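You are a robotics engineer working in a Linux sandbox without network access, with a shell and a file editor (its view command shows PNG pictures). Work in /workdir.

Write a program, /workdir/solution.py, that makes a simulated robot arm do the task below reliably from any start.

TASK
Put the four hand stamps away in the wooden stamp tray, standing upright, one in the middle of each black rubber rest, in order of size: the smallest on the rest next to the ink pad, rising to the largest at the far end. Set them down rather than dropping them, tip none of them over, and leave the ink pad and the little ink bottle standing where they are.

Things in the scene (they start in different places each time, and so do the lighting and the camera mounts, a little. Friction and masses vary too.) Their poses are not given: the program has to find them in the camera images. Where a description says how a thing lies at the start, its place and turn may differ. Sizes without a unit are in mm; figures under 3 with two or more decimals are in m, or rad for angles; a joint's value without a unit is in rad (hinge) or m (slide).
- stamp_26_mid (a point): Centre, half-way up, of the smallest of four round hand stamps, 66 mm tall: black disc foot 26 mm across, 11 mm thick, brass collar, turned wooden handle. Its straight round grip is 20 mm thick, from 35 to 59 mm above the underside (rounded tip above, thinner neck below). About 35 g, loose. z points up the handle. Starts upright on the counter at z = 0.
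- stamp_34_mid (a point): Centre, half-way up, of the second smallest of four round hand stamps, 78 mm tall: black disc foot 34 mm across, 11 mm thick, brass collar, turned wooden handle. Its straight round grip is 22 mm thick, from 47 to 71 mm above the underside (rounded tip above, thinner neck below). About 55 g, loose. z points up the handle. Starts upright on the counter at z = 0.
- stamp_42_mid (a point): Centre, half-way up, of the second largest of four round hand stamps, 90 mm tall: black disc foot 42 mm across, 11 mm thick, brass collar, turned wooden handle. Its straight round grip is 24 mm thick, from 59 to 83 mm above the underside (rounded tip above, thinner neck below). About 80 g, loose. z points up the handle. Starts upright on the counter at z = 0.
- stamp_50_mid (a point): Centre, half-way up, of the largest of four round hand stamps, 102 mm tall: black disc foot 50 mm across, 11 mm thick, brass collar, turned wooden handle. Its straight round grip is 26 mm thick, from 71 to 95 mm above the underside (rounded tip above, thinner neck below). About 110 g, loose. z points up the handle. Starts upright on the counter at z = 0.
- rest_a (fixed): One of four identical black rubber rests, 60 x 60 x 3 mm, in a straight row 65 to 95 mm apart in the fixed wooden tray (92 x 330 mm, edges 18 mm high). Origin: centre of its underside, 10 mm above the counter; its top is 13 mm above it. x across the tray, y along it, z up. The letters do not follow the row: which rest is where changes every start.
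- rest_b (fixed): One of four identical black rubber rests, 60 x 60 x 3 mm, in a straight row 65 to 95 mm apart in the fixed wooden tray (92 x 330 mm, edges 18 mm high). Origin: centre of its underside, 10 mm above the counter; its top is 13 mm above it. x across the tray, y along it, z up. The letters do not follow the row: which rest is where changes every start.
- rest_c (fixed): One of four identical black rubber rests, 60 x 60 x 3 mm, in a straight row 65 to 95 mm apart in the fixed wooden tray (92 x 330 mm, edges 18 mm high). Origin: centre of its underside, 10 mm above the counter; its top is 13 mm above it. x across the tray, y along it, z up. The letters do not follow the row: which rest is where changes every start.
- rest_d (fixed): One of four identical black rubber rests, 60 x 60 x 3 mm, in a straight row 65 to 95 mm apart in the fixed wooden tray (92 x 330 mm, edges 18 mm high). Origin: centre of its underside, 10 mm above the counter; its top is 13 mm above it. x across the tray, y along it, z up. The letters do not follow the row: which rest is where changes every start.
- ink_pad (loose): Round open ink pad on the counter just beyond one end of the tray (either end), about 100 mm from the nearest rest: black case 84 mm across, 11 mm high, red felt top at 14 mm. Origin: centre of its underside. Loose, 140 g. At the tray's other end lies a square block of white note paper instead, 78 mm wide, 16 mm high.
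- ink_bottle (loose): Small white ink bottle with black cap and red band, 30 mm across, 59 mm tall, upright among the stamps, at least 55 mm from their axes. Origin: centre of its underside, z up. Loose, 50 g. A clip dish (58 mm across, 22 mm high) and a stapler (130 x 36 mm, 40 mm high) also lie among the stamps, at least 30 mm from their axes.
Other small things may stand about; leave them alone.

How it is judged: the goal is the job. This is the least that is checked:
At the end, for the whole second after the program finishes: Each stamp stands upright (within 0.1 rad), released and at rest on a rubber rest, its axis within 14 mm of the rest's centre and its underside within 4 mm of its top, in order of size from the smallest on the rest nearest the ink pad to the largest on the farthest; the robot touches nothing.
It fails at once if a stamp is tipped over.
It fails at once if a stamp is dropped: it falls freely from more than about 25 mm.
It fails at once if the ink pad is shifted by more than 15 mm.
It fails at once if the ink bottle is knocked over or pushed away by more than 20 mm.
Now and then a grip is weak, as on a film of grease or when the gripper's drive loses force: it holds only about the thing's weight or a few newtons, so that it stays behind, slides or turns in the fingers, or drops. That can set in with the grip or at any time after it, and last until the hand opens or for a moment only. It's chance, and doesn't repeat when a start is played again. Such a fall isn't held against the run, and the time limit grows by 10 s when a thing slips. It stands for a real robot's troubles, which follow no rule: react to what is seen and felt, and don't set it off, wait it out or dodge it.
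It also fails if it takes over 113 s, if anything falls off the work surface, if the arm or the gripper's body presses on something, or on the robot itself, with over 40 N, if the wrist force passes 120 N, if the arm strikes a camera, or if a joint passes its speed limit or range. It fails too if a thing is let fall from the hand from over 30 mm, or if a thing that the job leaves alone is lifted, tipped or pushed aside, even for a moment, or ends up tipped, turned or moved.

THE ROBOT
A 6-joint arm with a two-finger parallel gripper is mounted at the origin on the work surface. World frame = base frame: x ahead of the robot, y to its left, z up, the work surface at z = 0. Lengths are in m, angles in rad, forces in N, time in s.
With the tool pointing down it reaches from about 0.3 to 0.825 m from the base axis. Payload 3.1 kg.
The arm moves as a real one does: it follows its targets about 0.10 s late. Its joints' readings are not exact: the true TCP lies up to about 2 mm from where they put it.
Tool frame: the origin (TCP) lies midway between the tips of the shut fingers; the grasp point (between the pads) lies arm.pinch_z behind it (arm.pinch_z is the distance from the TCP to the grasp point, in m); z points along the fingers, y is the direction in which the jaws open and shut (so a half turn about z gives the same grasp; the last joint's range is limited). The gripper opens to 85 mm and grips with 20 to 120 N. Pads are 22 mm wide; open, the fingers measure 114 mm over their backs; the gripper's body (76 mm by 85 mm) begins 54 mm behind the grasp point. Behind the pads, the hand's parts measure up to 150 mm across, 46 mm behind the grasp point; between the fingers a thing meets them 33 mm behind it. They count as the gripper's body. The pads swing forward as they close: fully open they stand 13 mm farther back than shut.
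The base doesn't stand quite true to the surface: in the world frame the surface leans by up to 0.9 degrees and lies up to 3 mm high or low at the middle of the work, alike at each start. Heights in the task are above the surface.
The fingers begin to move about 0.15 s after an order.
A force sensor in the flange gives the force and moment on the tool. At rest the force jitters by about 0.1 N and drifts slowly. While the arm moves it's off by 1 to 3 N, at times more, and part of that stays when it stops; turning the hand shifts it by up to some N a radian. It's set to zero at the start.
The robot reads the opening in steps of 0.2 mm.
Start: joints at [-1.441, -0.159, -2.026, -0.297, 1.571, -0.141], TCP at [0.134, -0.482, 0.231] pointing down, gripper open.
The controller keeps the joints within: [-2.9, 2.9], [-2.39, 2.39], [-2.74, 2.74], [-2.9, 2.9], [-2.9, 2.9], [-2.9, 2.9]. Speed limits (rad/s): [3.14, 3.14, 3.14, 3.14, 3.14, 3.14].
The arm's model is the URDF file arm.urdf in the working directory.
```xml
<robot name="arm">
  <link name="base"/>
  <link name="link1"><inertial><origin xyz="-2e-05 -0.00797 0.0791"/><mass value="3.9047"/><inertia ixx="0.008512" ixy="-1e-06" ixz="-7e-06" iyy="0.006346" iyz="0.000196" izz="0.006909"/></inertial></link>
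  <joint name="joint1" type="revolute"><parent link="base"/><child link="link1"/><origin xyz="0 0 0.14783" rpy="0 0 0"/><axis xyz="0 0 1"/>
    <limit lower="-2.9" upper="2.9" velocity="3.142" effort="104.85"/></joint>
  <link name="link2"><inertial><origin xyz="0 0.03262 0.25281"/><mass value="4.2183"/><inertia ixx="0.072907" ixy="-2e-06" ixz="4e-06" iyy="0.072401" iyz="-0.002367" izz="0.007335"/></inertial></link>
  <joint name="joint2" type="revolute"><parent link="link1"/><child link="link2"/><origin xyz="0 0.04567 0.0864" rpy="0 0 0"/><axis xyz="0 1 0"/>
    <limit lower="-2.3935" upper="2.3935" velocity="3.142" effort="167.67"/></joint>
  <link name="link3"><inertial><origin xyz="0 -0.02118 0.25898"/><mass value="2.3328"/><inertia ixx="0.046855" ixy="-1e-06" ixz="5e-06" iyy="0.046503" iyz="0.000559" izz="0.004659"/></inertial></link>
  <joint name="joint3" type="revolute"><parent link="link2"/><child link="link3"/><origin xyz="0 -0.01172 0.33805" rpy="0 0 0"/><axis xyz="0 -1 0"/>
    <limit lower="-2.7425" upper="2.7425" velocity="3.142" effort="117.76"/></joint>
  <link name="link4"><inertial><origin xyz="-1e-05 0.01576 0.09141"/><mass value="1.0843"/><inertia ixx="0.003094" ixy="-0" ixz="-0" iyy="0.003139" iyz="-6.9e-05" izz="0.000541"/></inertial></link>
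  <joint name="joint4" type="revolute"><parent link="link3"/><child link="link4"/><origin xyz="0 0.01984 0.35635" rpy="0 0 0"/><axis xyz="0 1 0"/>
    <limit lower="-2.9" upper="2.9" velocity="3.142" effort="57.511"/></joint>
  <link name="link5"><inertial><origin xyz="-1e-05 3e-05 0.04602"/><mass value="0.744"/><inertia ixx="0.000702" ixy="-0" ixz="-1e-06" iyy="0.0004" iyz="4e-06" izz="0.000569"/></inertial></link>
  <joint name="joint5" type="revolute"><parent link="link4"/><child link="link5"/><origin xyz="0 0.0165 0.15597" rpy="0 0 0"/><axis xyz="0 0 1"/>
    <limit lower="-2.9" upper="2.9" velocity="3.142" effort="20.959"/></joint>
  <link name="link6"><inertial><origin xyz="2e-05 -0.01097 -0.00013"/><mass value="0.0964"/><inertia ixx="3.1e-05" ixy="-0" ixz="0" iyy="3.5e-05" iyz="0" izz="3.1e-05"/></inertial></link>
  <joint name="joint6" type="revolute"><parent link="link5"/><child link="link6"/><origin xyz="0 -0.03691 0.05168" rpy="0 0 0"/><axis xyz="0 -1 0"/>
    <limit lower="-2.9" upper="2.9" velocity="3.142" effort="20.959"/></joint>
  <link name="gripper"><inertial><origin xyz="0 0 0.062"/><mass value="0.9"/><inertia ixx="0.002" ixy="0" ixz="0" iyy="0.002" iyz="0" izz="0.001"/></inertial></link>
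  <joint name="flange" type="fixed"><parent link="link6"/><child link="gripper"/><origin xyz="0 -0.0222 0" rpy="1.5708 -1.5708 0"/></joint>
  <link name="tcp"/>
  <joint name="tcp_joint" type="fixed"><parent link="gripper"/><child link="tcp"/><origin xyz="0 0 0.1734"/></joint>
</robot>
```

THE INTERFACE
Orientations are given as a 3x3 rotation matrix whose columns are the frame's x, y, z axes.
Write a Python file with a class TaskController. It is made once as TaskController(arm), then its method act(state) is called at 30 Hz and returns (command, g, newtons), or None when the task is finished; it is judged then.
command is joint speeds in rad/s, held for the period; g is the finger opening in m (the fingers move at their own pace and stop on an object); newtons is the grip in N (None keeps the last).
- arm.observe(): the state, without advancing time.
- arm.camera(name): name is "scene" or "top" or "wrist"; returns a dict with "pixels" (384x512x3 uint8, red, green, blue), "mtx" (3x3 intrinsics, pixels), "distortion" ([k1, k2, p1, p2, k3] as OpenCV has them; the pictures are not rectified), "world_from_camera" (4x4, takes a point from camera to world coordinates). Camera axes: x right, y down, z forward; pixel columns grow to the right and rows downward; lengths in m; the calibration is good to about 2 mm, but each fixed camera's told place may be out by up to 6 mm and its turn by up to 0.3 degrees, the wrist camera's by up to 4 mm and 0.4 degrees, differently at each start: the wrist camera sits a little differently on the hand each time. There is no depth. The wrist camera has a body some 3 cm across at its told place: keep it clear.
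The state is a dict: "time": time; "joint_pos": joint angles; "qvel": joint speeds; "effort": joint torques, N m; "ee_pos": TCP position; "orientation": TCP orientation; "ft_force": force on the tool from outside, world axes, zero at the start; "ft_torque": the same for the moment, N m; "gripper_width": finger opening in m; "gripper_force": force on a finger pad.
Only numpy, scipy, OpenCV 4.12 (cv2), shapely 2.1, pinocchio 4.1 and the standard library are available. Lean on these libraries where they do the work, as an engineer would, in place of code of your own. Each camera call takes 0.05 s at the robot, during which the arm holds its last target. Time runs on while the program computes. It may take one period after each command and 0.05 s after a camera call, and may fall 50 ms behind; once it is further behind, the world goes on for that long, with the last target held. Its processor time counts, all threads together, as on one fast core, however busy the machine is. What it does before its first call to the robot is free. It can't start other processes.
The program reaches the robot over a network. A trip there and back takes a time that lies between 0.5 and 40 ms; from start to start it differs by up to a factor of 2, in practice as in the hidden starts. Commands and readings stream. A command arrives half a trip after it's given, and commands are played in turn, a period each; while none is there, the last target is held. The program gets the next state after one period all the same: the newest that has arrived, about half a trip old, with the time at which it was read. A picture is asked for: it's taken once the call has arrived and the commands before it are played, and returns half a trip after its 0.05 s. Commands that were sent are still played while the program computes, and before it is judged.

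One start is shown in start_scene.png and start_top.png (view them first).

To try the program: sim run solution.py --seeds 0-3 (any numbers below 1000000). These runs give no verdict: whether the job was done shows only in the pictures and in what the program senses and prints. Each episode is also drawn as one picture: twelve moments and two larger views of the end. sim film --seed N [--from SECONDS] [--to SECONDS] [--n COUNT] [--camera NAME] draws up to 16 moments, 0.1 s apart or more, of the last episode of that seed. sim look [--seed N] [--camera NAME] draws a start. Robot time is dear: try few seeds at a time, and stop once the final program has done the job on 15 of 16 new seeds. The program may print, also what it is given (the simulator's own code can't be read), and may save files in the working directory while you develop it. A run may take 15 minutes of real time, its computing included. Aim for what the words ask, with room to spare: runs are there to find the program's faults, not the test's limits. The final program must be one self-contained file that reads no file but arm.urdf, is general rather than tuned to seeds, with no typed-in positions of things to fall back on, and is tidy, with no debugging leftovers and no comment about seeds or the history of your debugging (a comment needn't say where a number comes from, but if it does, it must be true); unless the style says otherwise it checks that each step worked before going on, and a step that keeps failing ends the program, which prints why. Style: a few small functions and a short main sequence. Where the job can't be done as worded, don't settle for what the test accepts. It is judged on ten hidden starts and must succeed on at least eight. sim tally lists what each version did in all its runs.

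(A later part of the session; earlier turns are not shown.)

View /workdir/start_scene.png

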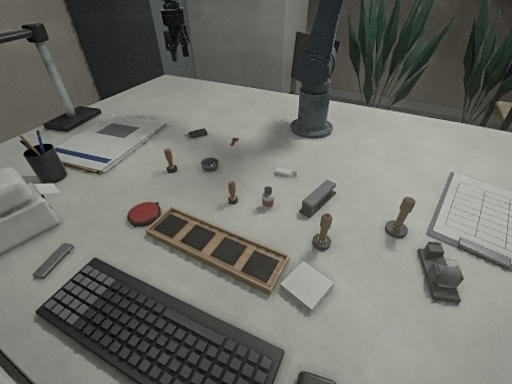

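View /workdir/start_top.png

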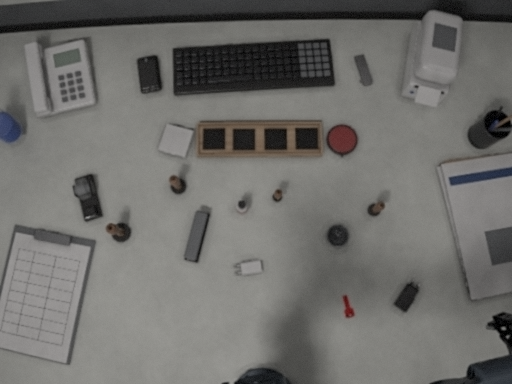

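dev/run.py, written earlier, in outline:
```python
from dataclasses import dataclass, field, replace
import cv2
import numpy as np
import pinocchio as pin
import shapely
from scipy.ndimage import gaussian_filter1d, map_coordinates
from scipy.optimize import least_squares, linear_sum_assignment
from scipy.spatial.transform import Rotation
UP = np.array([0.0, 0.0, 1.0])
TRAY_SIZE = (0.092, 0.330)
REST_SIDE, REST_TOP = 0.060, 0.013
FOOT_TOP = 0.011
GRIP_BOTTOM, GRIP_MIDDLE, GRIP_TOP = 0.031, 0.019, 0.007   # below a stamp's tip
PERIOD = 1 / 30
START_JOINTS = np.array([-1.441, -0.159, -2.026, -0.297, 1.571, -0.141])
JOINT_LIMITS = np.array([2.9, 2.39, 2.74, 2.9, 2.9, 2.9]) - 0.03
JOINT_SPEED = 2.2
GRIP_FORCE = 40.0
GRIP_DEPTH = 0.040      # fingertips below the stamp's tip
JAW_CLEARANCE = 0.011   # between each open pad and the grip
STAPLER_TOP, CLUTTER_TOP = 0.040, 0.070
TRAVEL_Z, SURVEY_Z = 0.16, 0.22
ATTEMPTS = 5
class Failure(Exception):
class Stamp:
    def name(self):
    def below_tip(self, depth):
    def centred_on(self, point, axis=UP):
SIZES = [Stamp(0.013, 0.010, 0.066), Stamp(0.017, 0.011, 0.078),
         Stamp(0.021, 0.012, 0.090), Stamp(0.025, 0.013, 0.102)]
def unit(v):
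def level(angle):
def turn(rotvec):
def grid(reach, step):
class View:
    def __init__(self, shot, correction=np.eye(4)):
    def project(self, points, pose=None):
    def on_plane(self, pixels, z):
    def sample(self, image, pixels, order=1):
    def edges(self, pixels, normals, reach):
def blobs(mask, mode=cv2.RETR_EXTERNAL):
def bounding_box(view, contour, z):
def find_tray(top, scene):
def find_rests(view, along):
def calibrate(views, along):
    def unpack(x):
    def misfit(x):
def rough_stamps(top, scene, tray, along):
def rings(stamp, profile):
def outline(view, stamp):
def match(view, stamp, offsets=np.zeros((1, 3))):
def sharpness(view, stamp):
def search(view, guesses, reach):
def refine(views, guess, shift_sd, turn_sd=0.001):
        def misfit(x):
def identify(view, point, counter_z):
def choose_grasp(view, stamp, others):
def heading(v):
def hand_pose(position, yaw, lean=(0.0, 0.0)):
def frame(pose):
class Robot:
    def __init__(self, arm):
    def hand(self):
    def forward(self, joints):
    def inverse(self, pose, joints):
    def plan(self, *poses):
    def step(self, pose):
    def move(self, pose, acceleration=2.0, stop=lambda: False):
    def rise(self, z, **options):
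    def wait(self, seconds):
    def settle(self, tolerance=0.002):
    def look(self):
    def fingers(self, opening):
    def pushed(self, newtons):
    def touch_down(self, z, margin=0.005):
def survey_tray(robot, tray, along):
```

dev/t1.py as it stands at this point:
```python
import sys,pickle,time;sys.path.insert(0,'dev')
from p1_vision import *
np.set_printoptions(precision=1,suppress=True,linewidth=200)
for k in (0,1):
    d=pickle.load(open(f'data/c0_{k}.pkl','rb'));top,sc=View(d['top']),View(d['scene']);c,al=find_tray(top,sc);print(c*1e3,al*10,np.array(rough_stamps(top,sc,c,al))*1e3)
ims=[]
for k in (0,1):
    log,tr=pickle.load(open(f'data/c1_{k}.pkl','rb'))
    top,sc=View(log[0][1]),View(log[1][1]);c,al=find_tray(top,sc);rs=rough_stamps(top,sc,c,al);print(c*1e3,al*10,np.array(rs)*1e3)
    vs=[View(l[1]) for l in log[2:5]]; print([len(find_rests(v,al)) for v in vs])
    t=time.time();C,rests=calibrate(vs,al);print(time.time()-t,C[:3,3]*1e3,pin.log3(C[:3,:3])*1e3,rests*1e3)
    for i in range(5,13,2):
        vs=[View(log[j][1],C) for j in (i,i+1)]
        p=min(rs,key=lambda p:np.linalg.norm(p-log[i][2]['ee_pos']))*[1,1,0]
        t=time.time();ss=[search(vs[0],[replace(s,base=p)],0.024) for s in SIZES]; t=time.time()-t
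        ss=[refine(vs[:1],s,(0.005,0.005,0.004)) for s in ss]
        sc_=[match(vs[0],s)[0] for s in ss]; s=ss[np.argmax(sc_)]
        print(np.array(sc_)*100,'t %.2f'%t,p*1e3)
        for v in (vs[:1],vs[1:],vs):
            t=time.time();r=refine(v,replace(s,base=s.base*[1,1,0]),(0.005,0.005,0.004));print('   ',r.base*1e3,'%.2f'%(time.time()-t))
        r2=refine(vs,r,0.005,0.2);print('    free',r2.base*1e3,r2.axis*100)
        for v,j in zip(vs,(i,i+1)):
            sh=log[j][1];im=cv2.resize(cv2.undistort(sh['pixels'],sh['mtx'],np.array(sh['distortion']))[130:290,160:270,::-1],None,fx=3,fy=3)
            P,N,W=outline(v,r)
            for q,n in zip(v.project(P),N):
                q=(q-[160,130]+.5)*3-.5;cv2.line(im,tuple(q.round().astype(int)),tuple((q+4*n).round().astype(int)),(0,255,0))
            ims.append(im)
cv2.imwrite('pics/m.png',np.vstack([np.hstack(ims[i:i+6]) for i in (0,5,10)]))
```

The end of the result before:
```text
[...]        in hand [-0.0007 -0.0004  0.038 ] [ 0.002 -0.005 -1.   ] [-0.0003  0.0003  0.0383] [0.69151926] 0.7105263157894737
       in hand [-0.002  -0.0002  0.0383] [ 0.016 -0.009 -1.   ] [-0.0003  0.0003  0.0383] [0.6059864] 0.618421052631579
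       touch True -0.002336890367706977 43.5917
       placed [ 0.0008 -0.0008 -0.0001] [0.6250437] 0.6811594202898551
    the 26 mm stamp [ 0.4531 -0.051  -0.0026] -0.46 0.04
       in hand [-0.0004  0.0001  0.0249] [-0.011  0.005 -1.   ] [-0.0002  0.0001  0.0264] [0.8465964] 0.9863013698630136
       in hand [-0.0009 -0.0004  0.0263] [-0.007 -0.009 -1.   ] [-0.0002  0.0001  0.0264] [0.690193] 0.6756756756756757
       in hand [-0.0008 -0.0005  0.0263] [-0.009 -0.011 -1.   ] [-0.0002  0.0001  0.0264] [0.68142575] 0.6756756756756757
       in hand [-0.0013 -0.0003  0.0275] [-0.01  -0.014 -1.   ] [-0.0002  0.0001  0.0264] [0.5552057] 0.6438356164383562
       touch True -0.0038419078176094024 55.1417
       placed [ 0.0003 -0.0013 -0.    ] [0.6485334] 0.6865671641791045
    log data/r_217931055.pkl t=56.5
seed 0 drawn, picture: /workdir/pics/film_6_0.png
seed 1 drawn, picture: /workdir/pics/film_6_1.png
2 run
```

```bash
cd /workdir; cat > dev/show.py <<'E'
import sys,pickle,cv2,numpy as np
sh,tr,C=pickle.load(open(sys.argv[1],'rb'))
idx=eval(sys.argv[2]) if len(sys.argv)>2 else range(len(sh))
ims=[cv2.putText(sh[i][1]['pixels'][...,::-1].copy(),'%d t=%.1f'%(i,sh[i][2]['time']),(5,20),0,.7,(0,255,255),2) for i in idx if i<len(sh)]
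while len(ims)%4: ims.append(ims[0]*0)
cv2.imwrite(sys.argv[3] if len(sys.argv)>3 else 'pics/m.png',np.vstack([np.hstack(ims[i:i+4]) for i in range(0,len(ims),4)]))
E
python dev/show.py data/r_217886650.pkl "range(8)" pics/m0.png; python dev/show.py data/r_217931055.pkl "[5,6,7,8,9,11,13,14,27,29,31,32]" pics/m1.png
python - <<'E'
import sys,pickle;sys.path.insert(0,'dev')
from run import *
np.set_printoptions(precision=1,suppress=True,linewidth=200)
sh,tr,C=pickle.load(open('data/r_217886650.pkl','rb'))
c,al=find_tray(View(sh[0][1]),View(sh[1][1]))
for s in sh[2:]:
    v=View(s[1]);print([v.on_plane(p,.013)[0,:2]*1e3 for p in find_rests(v,al)], [np.array(bounding_box(v,b,.013)[1])*1e3 for b in blobs(v.wood&(v.light>.3),cv2.RETR_LIST) if len(b)>100])
sh,tr,C=pickle.load(open('data/r_217931055.pkl','rb'))
for s,p,g in tr:
    if 14<s['time']<15.5 or 18.9<s['time']<21 : print('%.2f'%s['time'],(s['ee_pos']-p[:3])*1e3,'%.1f'%(p[2]*1e3),s['ft_force'],'%.1f %.1f'%(s['gripper_width']*1e3,s['gripper_force']))
E
```

View /workdir/pics/m0.png

View /workdir/pics/m1.png

```text
[] [array([19.6, 33.2]), array([ 87.3, 291.2])]
[array([677.3,  -7.2]), array([671.5, 150. ]), array([675.4,  62.8]), array([682.1, -87.4])] [array([20.4, 46.6]), array([ 2.9, 53.3]), array([ 3.8, 64.2]), array([59.1, 60. ]), array([63.9, 64. ]), array([60.1, 62.8]), array([59.7, 59.8]), array([ 96. , 338.2])]
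[] [array([ 86.2, 285.9])]
[] [array([12.8, 40.3]), array([ 86.3, 298.8])]
[array([671.3, 150.2]), array([677.3,  -6.7]), array([675.5,  63.1]), array([682., -87.])] [array([ 4.2, 93.8]), array([62.2, 64. ]), array([59.7, 59.7]), array([60.6, 62.7]), array([59. , 59.1]), array([ 95.9, 337.2])]
[] [array([ 86.5, 291. ])]
14.03 [-2.3  1.3 -3.5] 72.5 [ 0.6  0.1 -1.6] 25.1 39.3
14.06 [-2.   1.2 -3. ] 72.5 [ 0.5  0.6 -1.5] 25.1 39.3
14.09 [-1.8  1.  -2.6] 72.5 [ 0.2  0.6 -1. ] 25.1 39.3
14.19 [-1.1  0.7 -1.8] 72.6 [ 0.6  0.5 -0.7] 25.1 39.3
14.22 [-1.   0.6 -1.8] 72.8 [ 0.4  0.7 -1.2] 25.1 39.3
14.26 [-0.9  0.5 -2.3] 73.6 [ 0.3  0.2 -1.2] 25.1 39.3
14.29 [-0.8  0.5 -3.5] 74.9 [ 0.4  1.2 -1.2] 25.1 39.3
14.32 [-0.9  0.5 -5.1] 77.0 [ 0.2  0.8 -1.6] 25.1 39.3
14.36 [-0.9  0.6 -7.2] 79.8 [-0.3  0.5 -1.8] 25.1 39.3
14.39 [-1.   0.6 -9.6] 83.5 [ 0.1  0.3 -2.1] 25.1 39.3
14.43 [ -1.    0.6 -12.1] 88.0 [ 0.7  0.5 -2.8] 25.1 39.3
14.46 [ -1.    0.6 -14.5] 93.3 [-0.1  1.5 -3.2] 25.1 39.3
14.49 [ -1.    0.6 -17. ] 99.4 [ 0.2  1.2 -2.5] 25.1 39.3
14.53 [ -0.9   0.5 -19.3] 106.2 [-0.2  1.2 -2.5] 25.1 39.3
14.56 [ -0.9   0.5 -21.5] 113.6 [ 0.2  1.5 -2.8] 25.1 39.3
14.59 [ -0.9   0.5 -23.5] 121.6 [ 0.3  1.1 -2.9] 25.1 39.3
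14.62 [ -0.8   0.5 -25.1] 129.9 [ 0.6  1.2 -1.9] 25.1 39.3
14.66 [ -0.7   0.4 -26.3] 138.5 [ 0.9  0.3 -2.1] 25.1 39.3
14.69 [ -0.6   0.4 -27.2] 147.3 [ 0.7 -0.  -2.1] 25.1 39.3
14.72 [ -0.5   0.3 -27.6] 156.0 [-0.1  0.3 -1.7] 25.1 39.3
14.76 [ -0.4   0.3 -27.5] 164.6 [ 1.   1.1 -2. ] 25.1 39.3
14.79 [ -0.3   0.2 -27.1] 172.9 [ 1.5 -0.3 -1.4] 25.1 39.3
14.82 [ -0.2   0.1 -26.2] 180.9 [ 0.9 -0.  -1.1] 25.1 39.3
14.86 [ -0.1   0.1 -25. ] 188.3 [ 0.4  0.2 -0.1] 25.1 39.3
14.89 [  0.    0.1 -23.3] 195.1 [ 0.9 -0.3 -0.8] 25.1 39.3
14.93 [  0.1   0.  -21.4] 201.2 [ 0.2 -0.3 -1. ] 25.1 39.3
14.96 [  0.1  -0.  -19.2] 206.5 [-0.  -0.6 -1.4] 25.1 39.3
14.99 [  0.2  -0.  -16.7] 211.0 [ 0.4  0.2 -0.1] 25.1 39.3
15.03 [  0.2  -0.  -14.2] 214.7 [ 0.5 -0.8 -0.8] 25.1 39.3
15.06 [  0.2  -0.  -11.5] 217.6 [ 0.7  1.1 -0.5] 25.1 39.3
15.09 [ 0.2 -0.  -8.9] 219.6 [ 0.3 -0.4  0.3] 25.1 39.3
15.12 [ 0.2 -0.  -6.5] 220.9 [-0.   0.  -0.3] 25.1 39.3
15.16 [ 0.1 -0.  -4.3] 221.7 [ 0.1  0.5 -0.8] 25.1 39.3
15.19 [ 0.1  0.  -2.5] 222.0 [ 0.2  0.2 -1.4] 25.1 39.3
15.22 [ 0.   0.  -1.2] 222.0 [ 0.4  0.5 -1.4] 25.1 39.3
15.26 [-0.1  0.1 -0.6] 222.0 [ 0.6  0.7 -1.9] 25.1 39.3
15.29 [-0.3 -0.1 -0.5] 222.0 [ 0.4  0.6 -1.7] 25.1 39.3
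15.32 [-0.6 -0.5 -0.6] 222.0 [ 0.7  0.4 -2.2] 25.1 39.3
15.36 [-0.9 -1.4 -0.8] 222.0 [ 0.5  0.4 -2. ] 25.1 39.3
15.39 [-1.4 -2.9 -0.8] 222.0 [ 0.5  0.4 -1.8] 25.1 39.3
15.43 [-1.9 -5.1 -0.8] 222.0 [ 0.7 -0.2 -1.4] 25.1 39.3
15.46 [-2.6 -7.7 -0.8] 222.0 [ 0.4 -0.1 -1.6] 25.1 39.3
15.49 [ -3.5 -10.9  -0.8] 222.0 [ 0.4 -0.7 -1.8] 25.1 39.3
18.93 [-0.4 -0.2  1.3] 81.7 [ 0.1 -0.  -0.7] 25.1 39.3
18.96 [-0.4 -0.2  0.6] 81.5 [ 0.4 -0.5 -1.1] 25.1 39.3
18.99 [-0.4 -0.2  0.1] 81.5 [ 0.2 -0.1 -1. ] 25.1 39.3
19.02 [-0.3 -0.2 -0.2] 81.5 [-0.3 -0.3 -0.6] 25.1 39.3
19.06 [-0.2 -0.2 -0.3] 81.5 [-0.  -0.3 -1. ] 25.1 39.3
19.09 [-0.1 -0.1 -0.3] 81.5 [ 0.  -0.6 -0.8] 25.1 39.3
19.12 [-0.1 -0.1 -0.2] 81.5 [-0.5 -0.7 -1.1] 25.1 39.3
19.16 [-0.1 -0.1 -0.2] 81.5 [-0.  -0.4 -0.7] 25.1 39.3
19.19 [-0.1 -0.1 -0.2] 81.5 [ 0.1 -0.3 -0.8] 25.1 39.3
19.23 [-0.1 -0.1 -0.2] 81.5 [-0.  -0.5 -1. ] 25.1 39.3
19.26 [-0.1 -0.1 -0.2] 81.5 [-0.1 -0.7 -0.9] 25.1 39.3
19.29 [-0.1 -0.1 -0.2] 81.5 [ 0.2 -0.3 -1. ] 25.1 39.3
19.32 [-0.1 -0.1  0.2] 81.1 [-0.1 -0.4 -0.9] 25.1 39.3
19.36 [-0.1 -0.1  0.6] 80.7 [-0.1 -0.2 -0.9] 25.1 39.3
19.39 [-0.  -0.1  1. ] 80.3 [-0.1 -0.7 -1. ] 25.1 39.3
19.43 [ 0.2 -0.1  1.2] 79.9 [ 0.3 -0.3 -0.5] 25.1 39.3
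19.46 [ 0.2 -0.1  1.3] 79.5 [ 0.5 -0.6 -0.4] 25.1 39.3
19.49 [-0.  -0.1  1.1] 79.1 [ 0.2 -0.5 -0.5] 25.1 39.3
19.52 [-0.2 -0.1  0.9] 78.7 [-0.2 -0.8 -1.3] 25.1 39.3
19.56 [-0.3 -0.2  0.8] 78.3 [-0.1 -0.4 -1.1] 25.1 39.3
19.59 [-0.3 -0.2  0.8] 77.9 [-0.2 -0.6 -0.9] 25.1 39.3
19.62 [-0.2 -0.1  0.8] 77.5 [-0.4 -0.3 -0.8] 25.1 39.3
19.66 [-0.2 -0.2  0.8] 77.1 [-0.7 -0.2 -0.5] 25.1 39.3
19.69 [-0.2 -0.2  0.8] 76.7 [-0.6 -0.5 -0.3] 25.1 39.3
19.73 [-0.2 -0.1  0.8] 76.3 [-0.6  0.1 -1. ] 25.1 39.3
19.76 [-0.2 -0.1  0.8] 75.9 [-0.2 -0.1 -0.9] 25.1 39.3
19.79 [-0.2 -0.2  0.8] 75.5 [-0.1 -0.5 -1.2] 25.1 39.3
19.82 [-0.2 -0.1  0.8] 75.1 [-0.1 -0.4 -0.8] 25.1 39.3
19.86 [-0.2 -0.1  0.8] 74.7 [-0.1 -0.3 -1. ] 25.1 39.3
19.89 [-0.2 -0.2  0.8] 74.3 [-0.2  0.1 -1.2] 25.1 39.3
19.93 [-0.  -0.2  1.2] 73.9 [-0.7 -0.3 -0.8] 25.1 39.4
19.96 [ 0.2 -0.2  1.5] 73.5 [-3.6 -0.6  4.9] 25.1 39.8
19.99 [ 0.4 -0.2  1.3] 73.7 [-6.1 -1.   8.3] 25.1 40.2
20.02 [ 0.5 -0.3  0.7] 74.3 [-8.  -0.7 10.5] 25.1 40.5
20.06 [ 0.6 -0.3  0.1] 74.9 [-8.5 -0.6 11.1] 25.1 40.5
20.09 [ 0.6 -0.3 -0. ] 75.0 [-8.  -0.8 10.7] 25.1 40.5
20.12 [ 0.6 -0.3 -0. ] 75.0 [-8.3 -0.9 10.8] 25.1 40.5
20.16 [ 0.6 -0.3 -0. ] 75.0 [-8.2 -0.6 10.7] 25.1 40.5
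20.19 [ 0.6 -0.3 -0. ] 75.0 [-8.4 -0.9 10.5] 25.1 40.5
20.23 [ 0.6 -0.3 -0. ] 75.0 [-8.  -0.7 11.1] 25.1 40.5
20.26 [ 0.6 -0.3 -0. ] 75.0 [-8.4 -0.9 10.8] 25.1 40.5
20.29 [ 0.4 -0.3 -0.6] 75.0 [ 0.8  0.7 -0.1] 28.5 0.0
20.32 [ 0.  -0.4 -1. ] 75.0 [-0.9 -0.  -1. ] 33.3 0.0
20.36 [ 0.4 -0.4 -0.4] 75.0 [-0.5  0.5  0.4] 38.3 0.0
20.39 [ 0.5 -0.3 -0.3] 75.0 [0.4 0.4 1.2] 43.2 0.0
20.43 [ 0.1 -0.4 -0.9] 75.0 [ 0.2  0.6 -1.2] 47.4 0.0
20.46 [ 0.2 -0.4 -0.8] 75.0 [ 0.3  0.2 -1. ] 47.8 0.0
20.49 [ 0.5 -0.3 -0.4] 75.0 [0.2 0.1 0.5] 48.0 0.0
20.52 [ 0.4 -0.3 -0.5] 75.0 [0.4 0.3 0.4] 48.0 0.0
20.56 [ 0.  -0.4 -0.9] 75.0 [-0.3 -0.5 -0.8] 48.0 0.0
20.59 [ 0.  -0.4 -0.9] 75.0 [ 0.1 -0.6  0.3] 48.0 0.0
20.62 [ 0.1 -0.3 -1. ] 75.3 [ 0.3 -0.3  0.3] 48.0 0.0
20.66 [-0.1 -0.4 -2.6] 76.7 [ 0.  -0.8  0.2] 48.0 0.0
20.69 [-0.4 -0.4 -6.2] 79.9 [-0.  -0.7  0.5] 48.0 0.0
20.73 [ -0.9  -0.4 -11.9] 85.4 [ 0.7 -0.4  0.7] 48.0 0.0
20.76 [ -2.3  -0.6 -19.5] 92.9 [-0.2 -0.5 -1.2] 48.0 0.0
20.79 [ -3.9  -0.7 -27.1] 102.0 [ 0.3  0.5 -1.1] 48.0 0.0
20.82 [ -5.3  -0.9 -33.7] 112.2 [-0.9 -0.2 -2.2] 48.0 0.0
20.86 [ -5.8  -0.9 -38.1] 122.8 [-0.7 -0.7 -3. ] 48.0 0.0
20.89 [ -5.6  -0.9 -39.8] 133.0 [-1.3 -2.2 -2. ] 48.0 0.0
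20.93 [ -4.9  -0.8 -38.7] 142.2 [-0.  -0.9 -0.9] 48.0 0.0
20.96 [ -4.   -0.8 -35.3] 149.6 [-0.3 -0.2 -0.9] 48.0 0.0
20.99 [ -3.2  -0.6 -30.1] 155.1 [ 0.1  0.3 -0.3] 48.0 0.0
```

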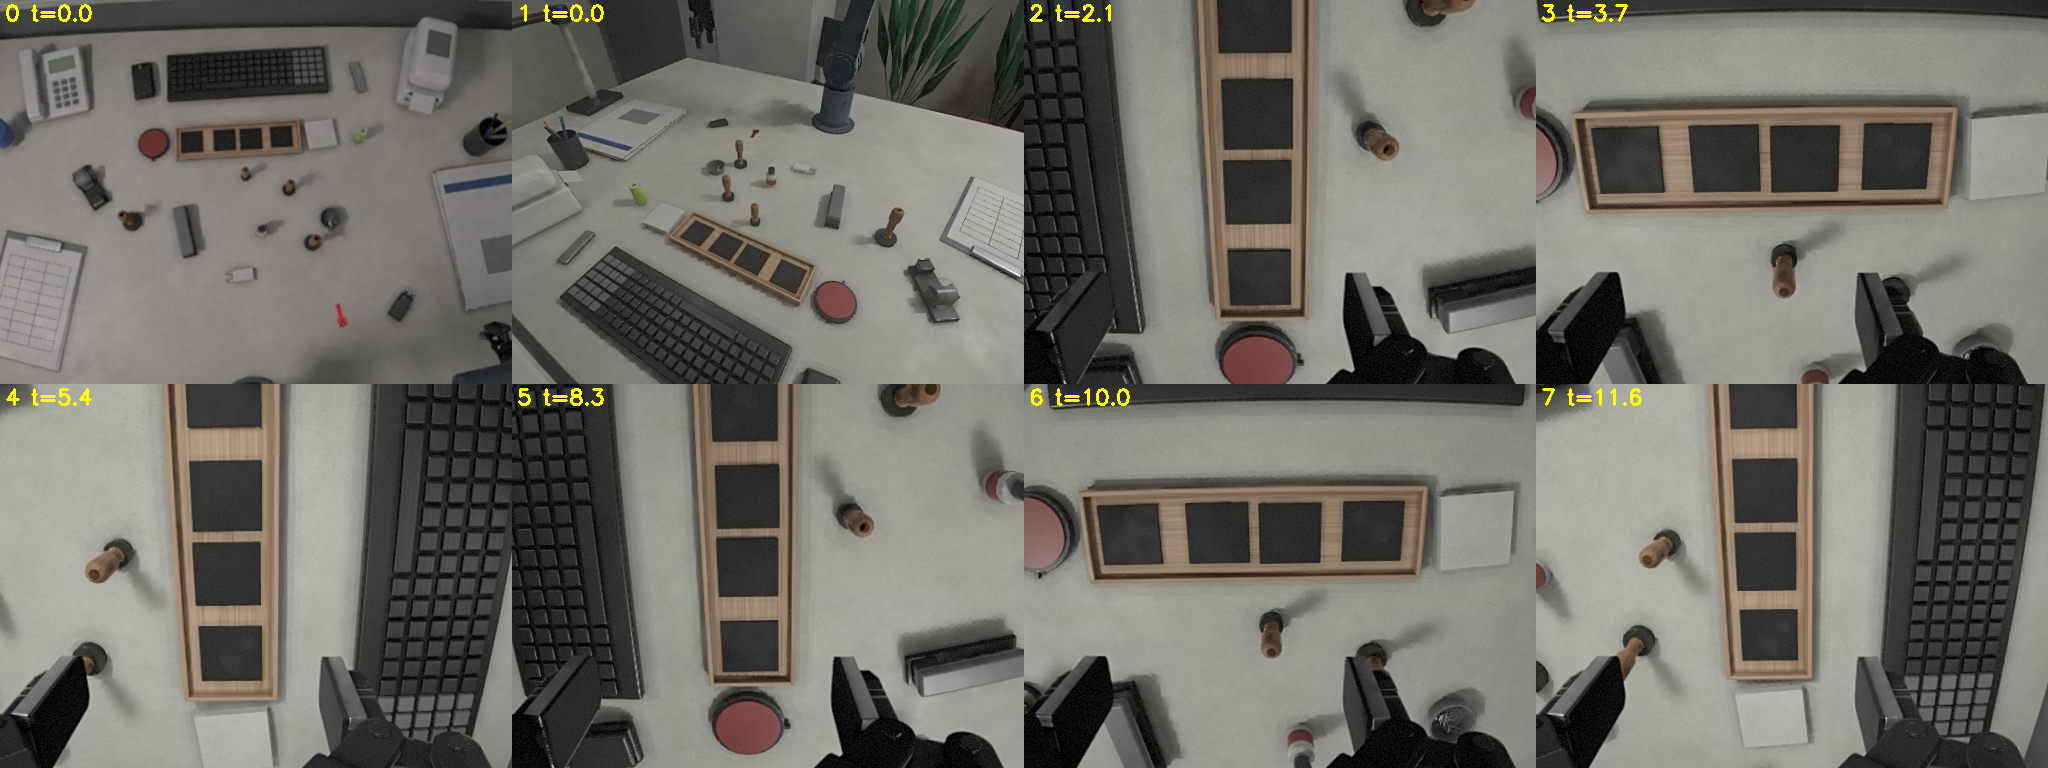

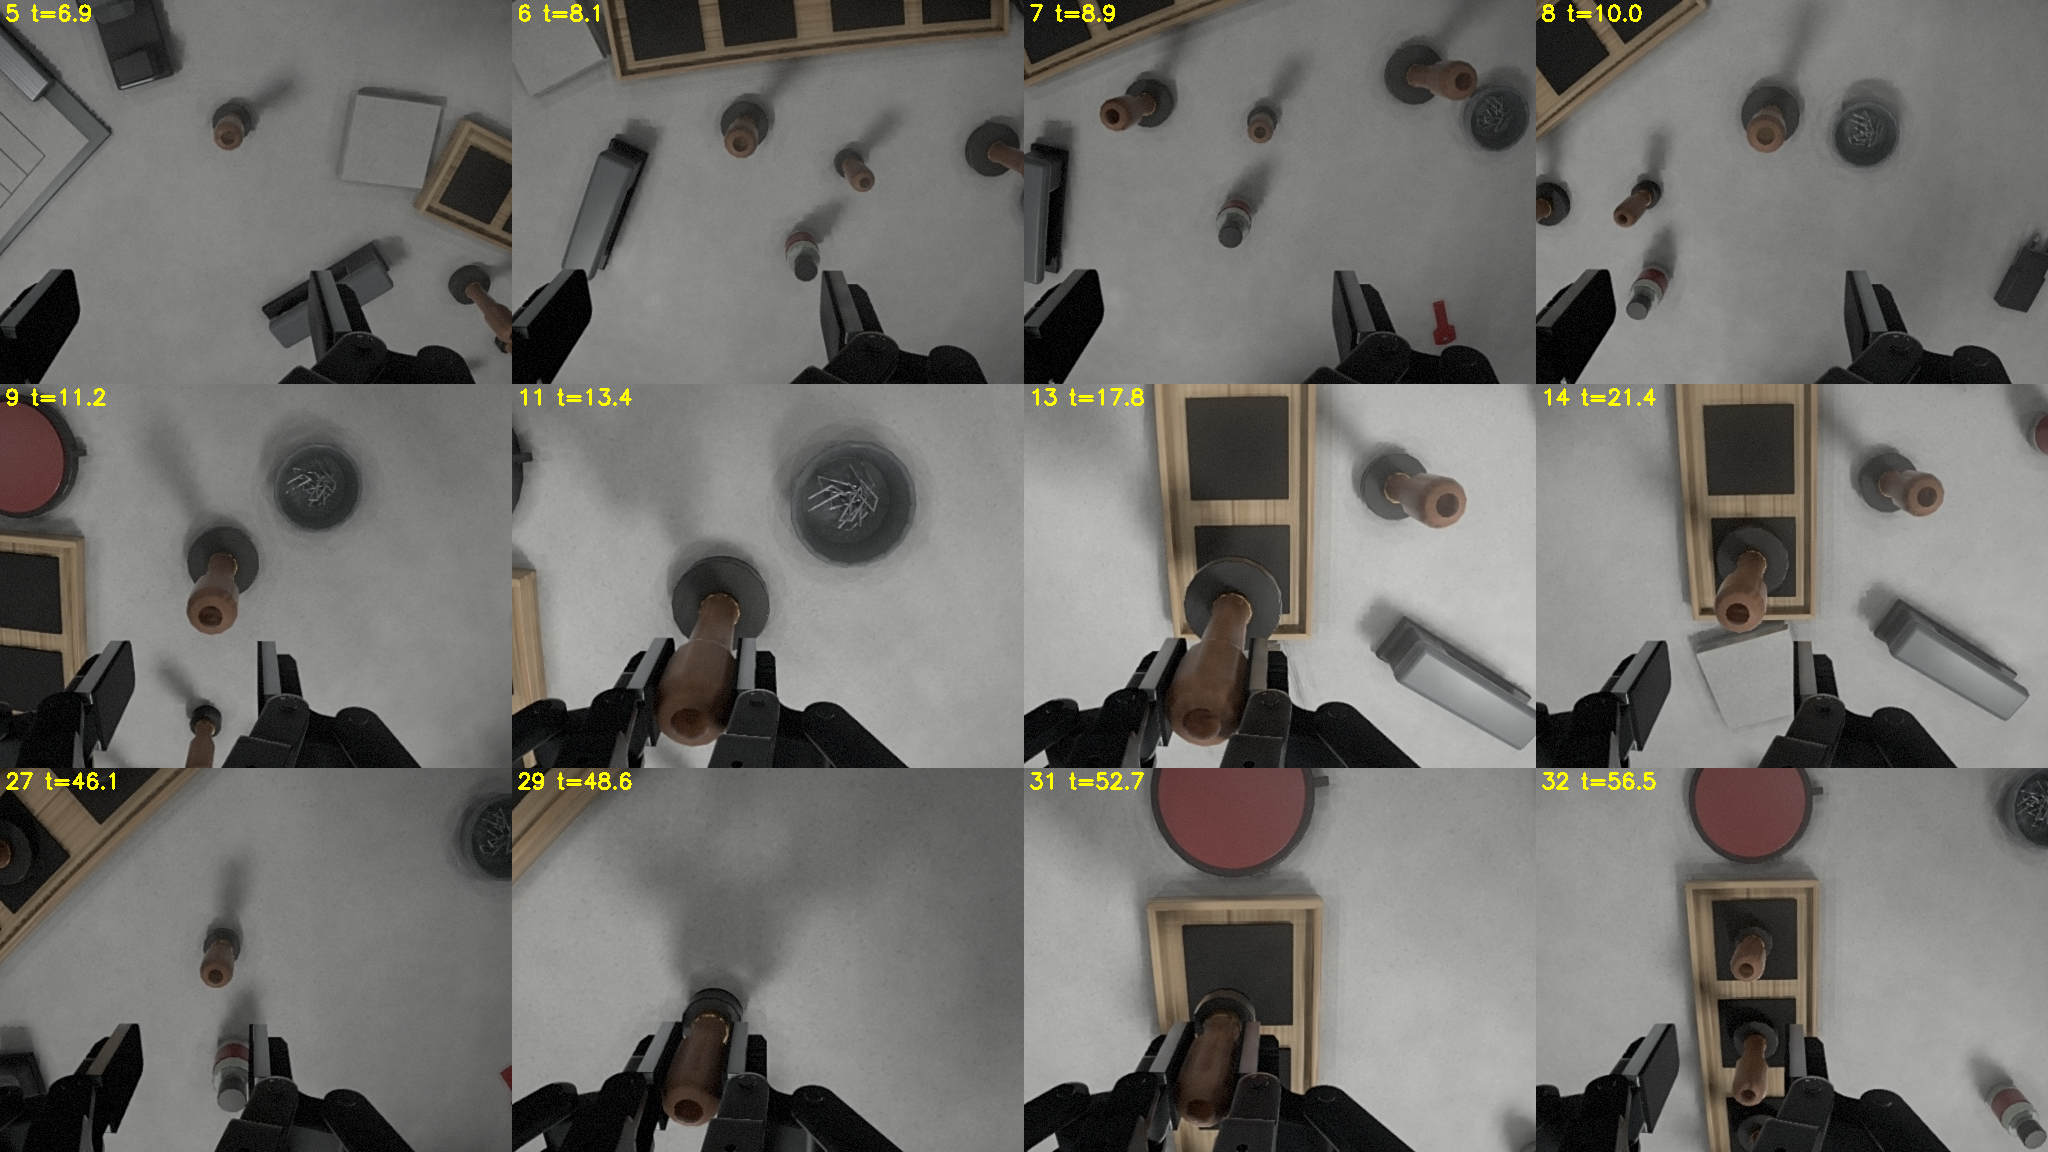

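```bash
cd /workdir; python - <<'E'
import sys,pickle;sys.path.insert(0,'dev')
from run import *
sh,tr,C=pickle.load(open('data/r_217886650.pkl','rb'))
r=[]
for s in sh[2:5]:
    v=View(s[1]);print(np.median(s[1]['pixels'],axis=(0,1)),np.percentile(s[1]['pixels'],70,axis=(0,1)),s[1]['pixels'][105:115,220:230].mean((0,1)),s[1]['pixels'][62:68,220:230].mean((0,1)))
    r.append(np.hstack([v.wood*255,v.light*128,v.warmth*300+60]).clip(0,255).astype(np.uint8))
cv2.imwrite('pics/m.png',np.vstack(r))
E
```

View /workdir/pics/m.png

```text
[131. 123. 110.] [149. 149. 142.] [42.39 43.   41.65] [142.23333333 122.08333333 100.63333333]
[143. 140. 132.] [152. 152. 145.] [120.5  104.01  86.12] [157.2        158.18333333 150.33333333]
[144. 137. 120.] [169. 169. 160.] [53.02 53.69 52.13] [177.13333333 154.76666667 129.9       ]
```

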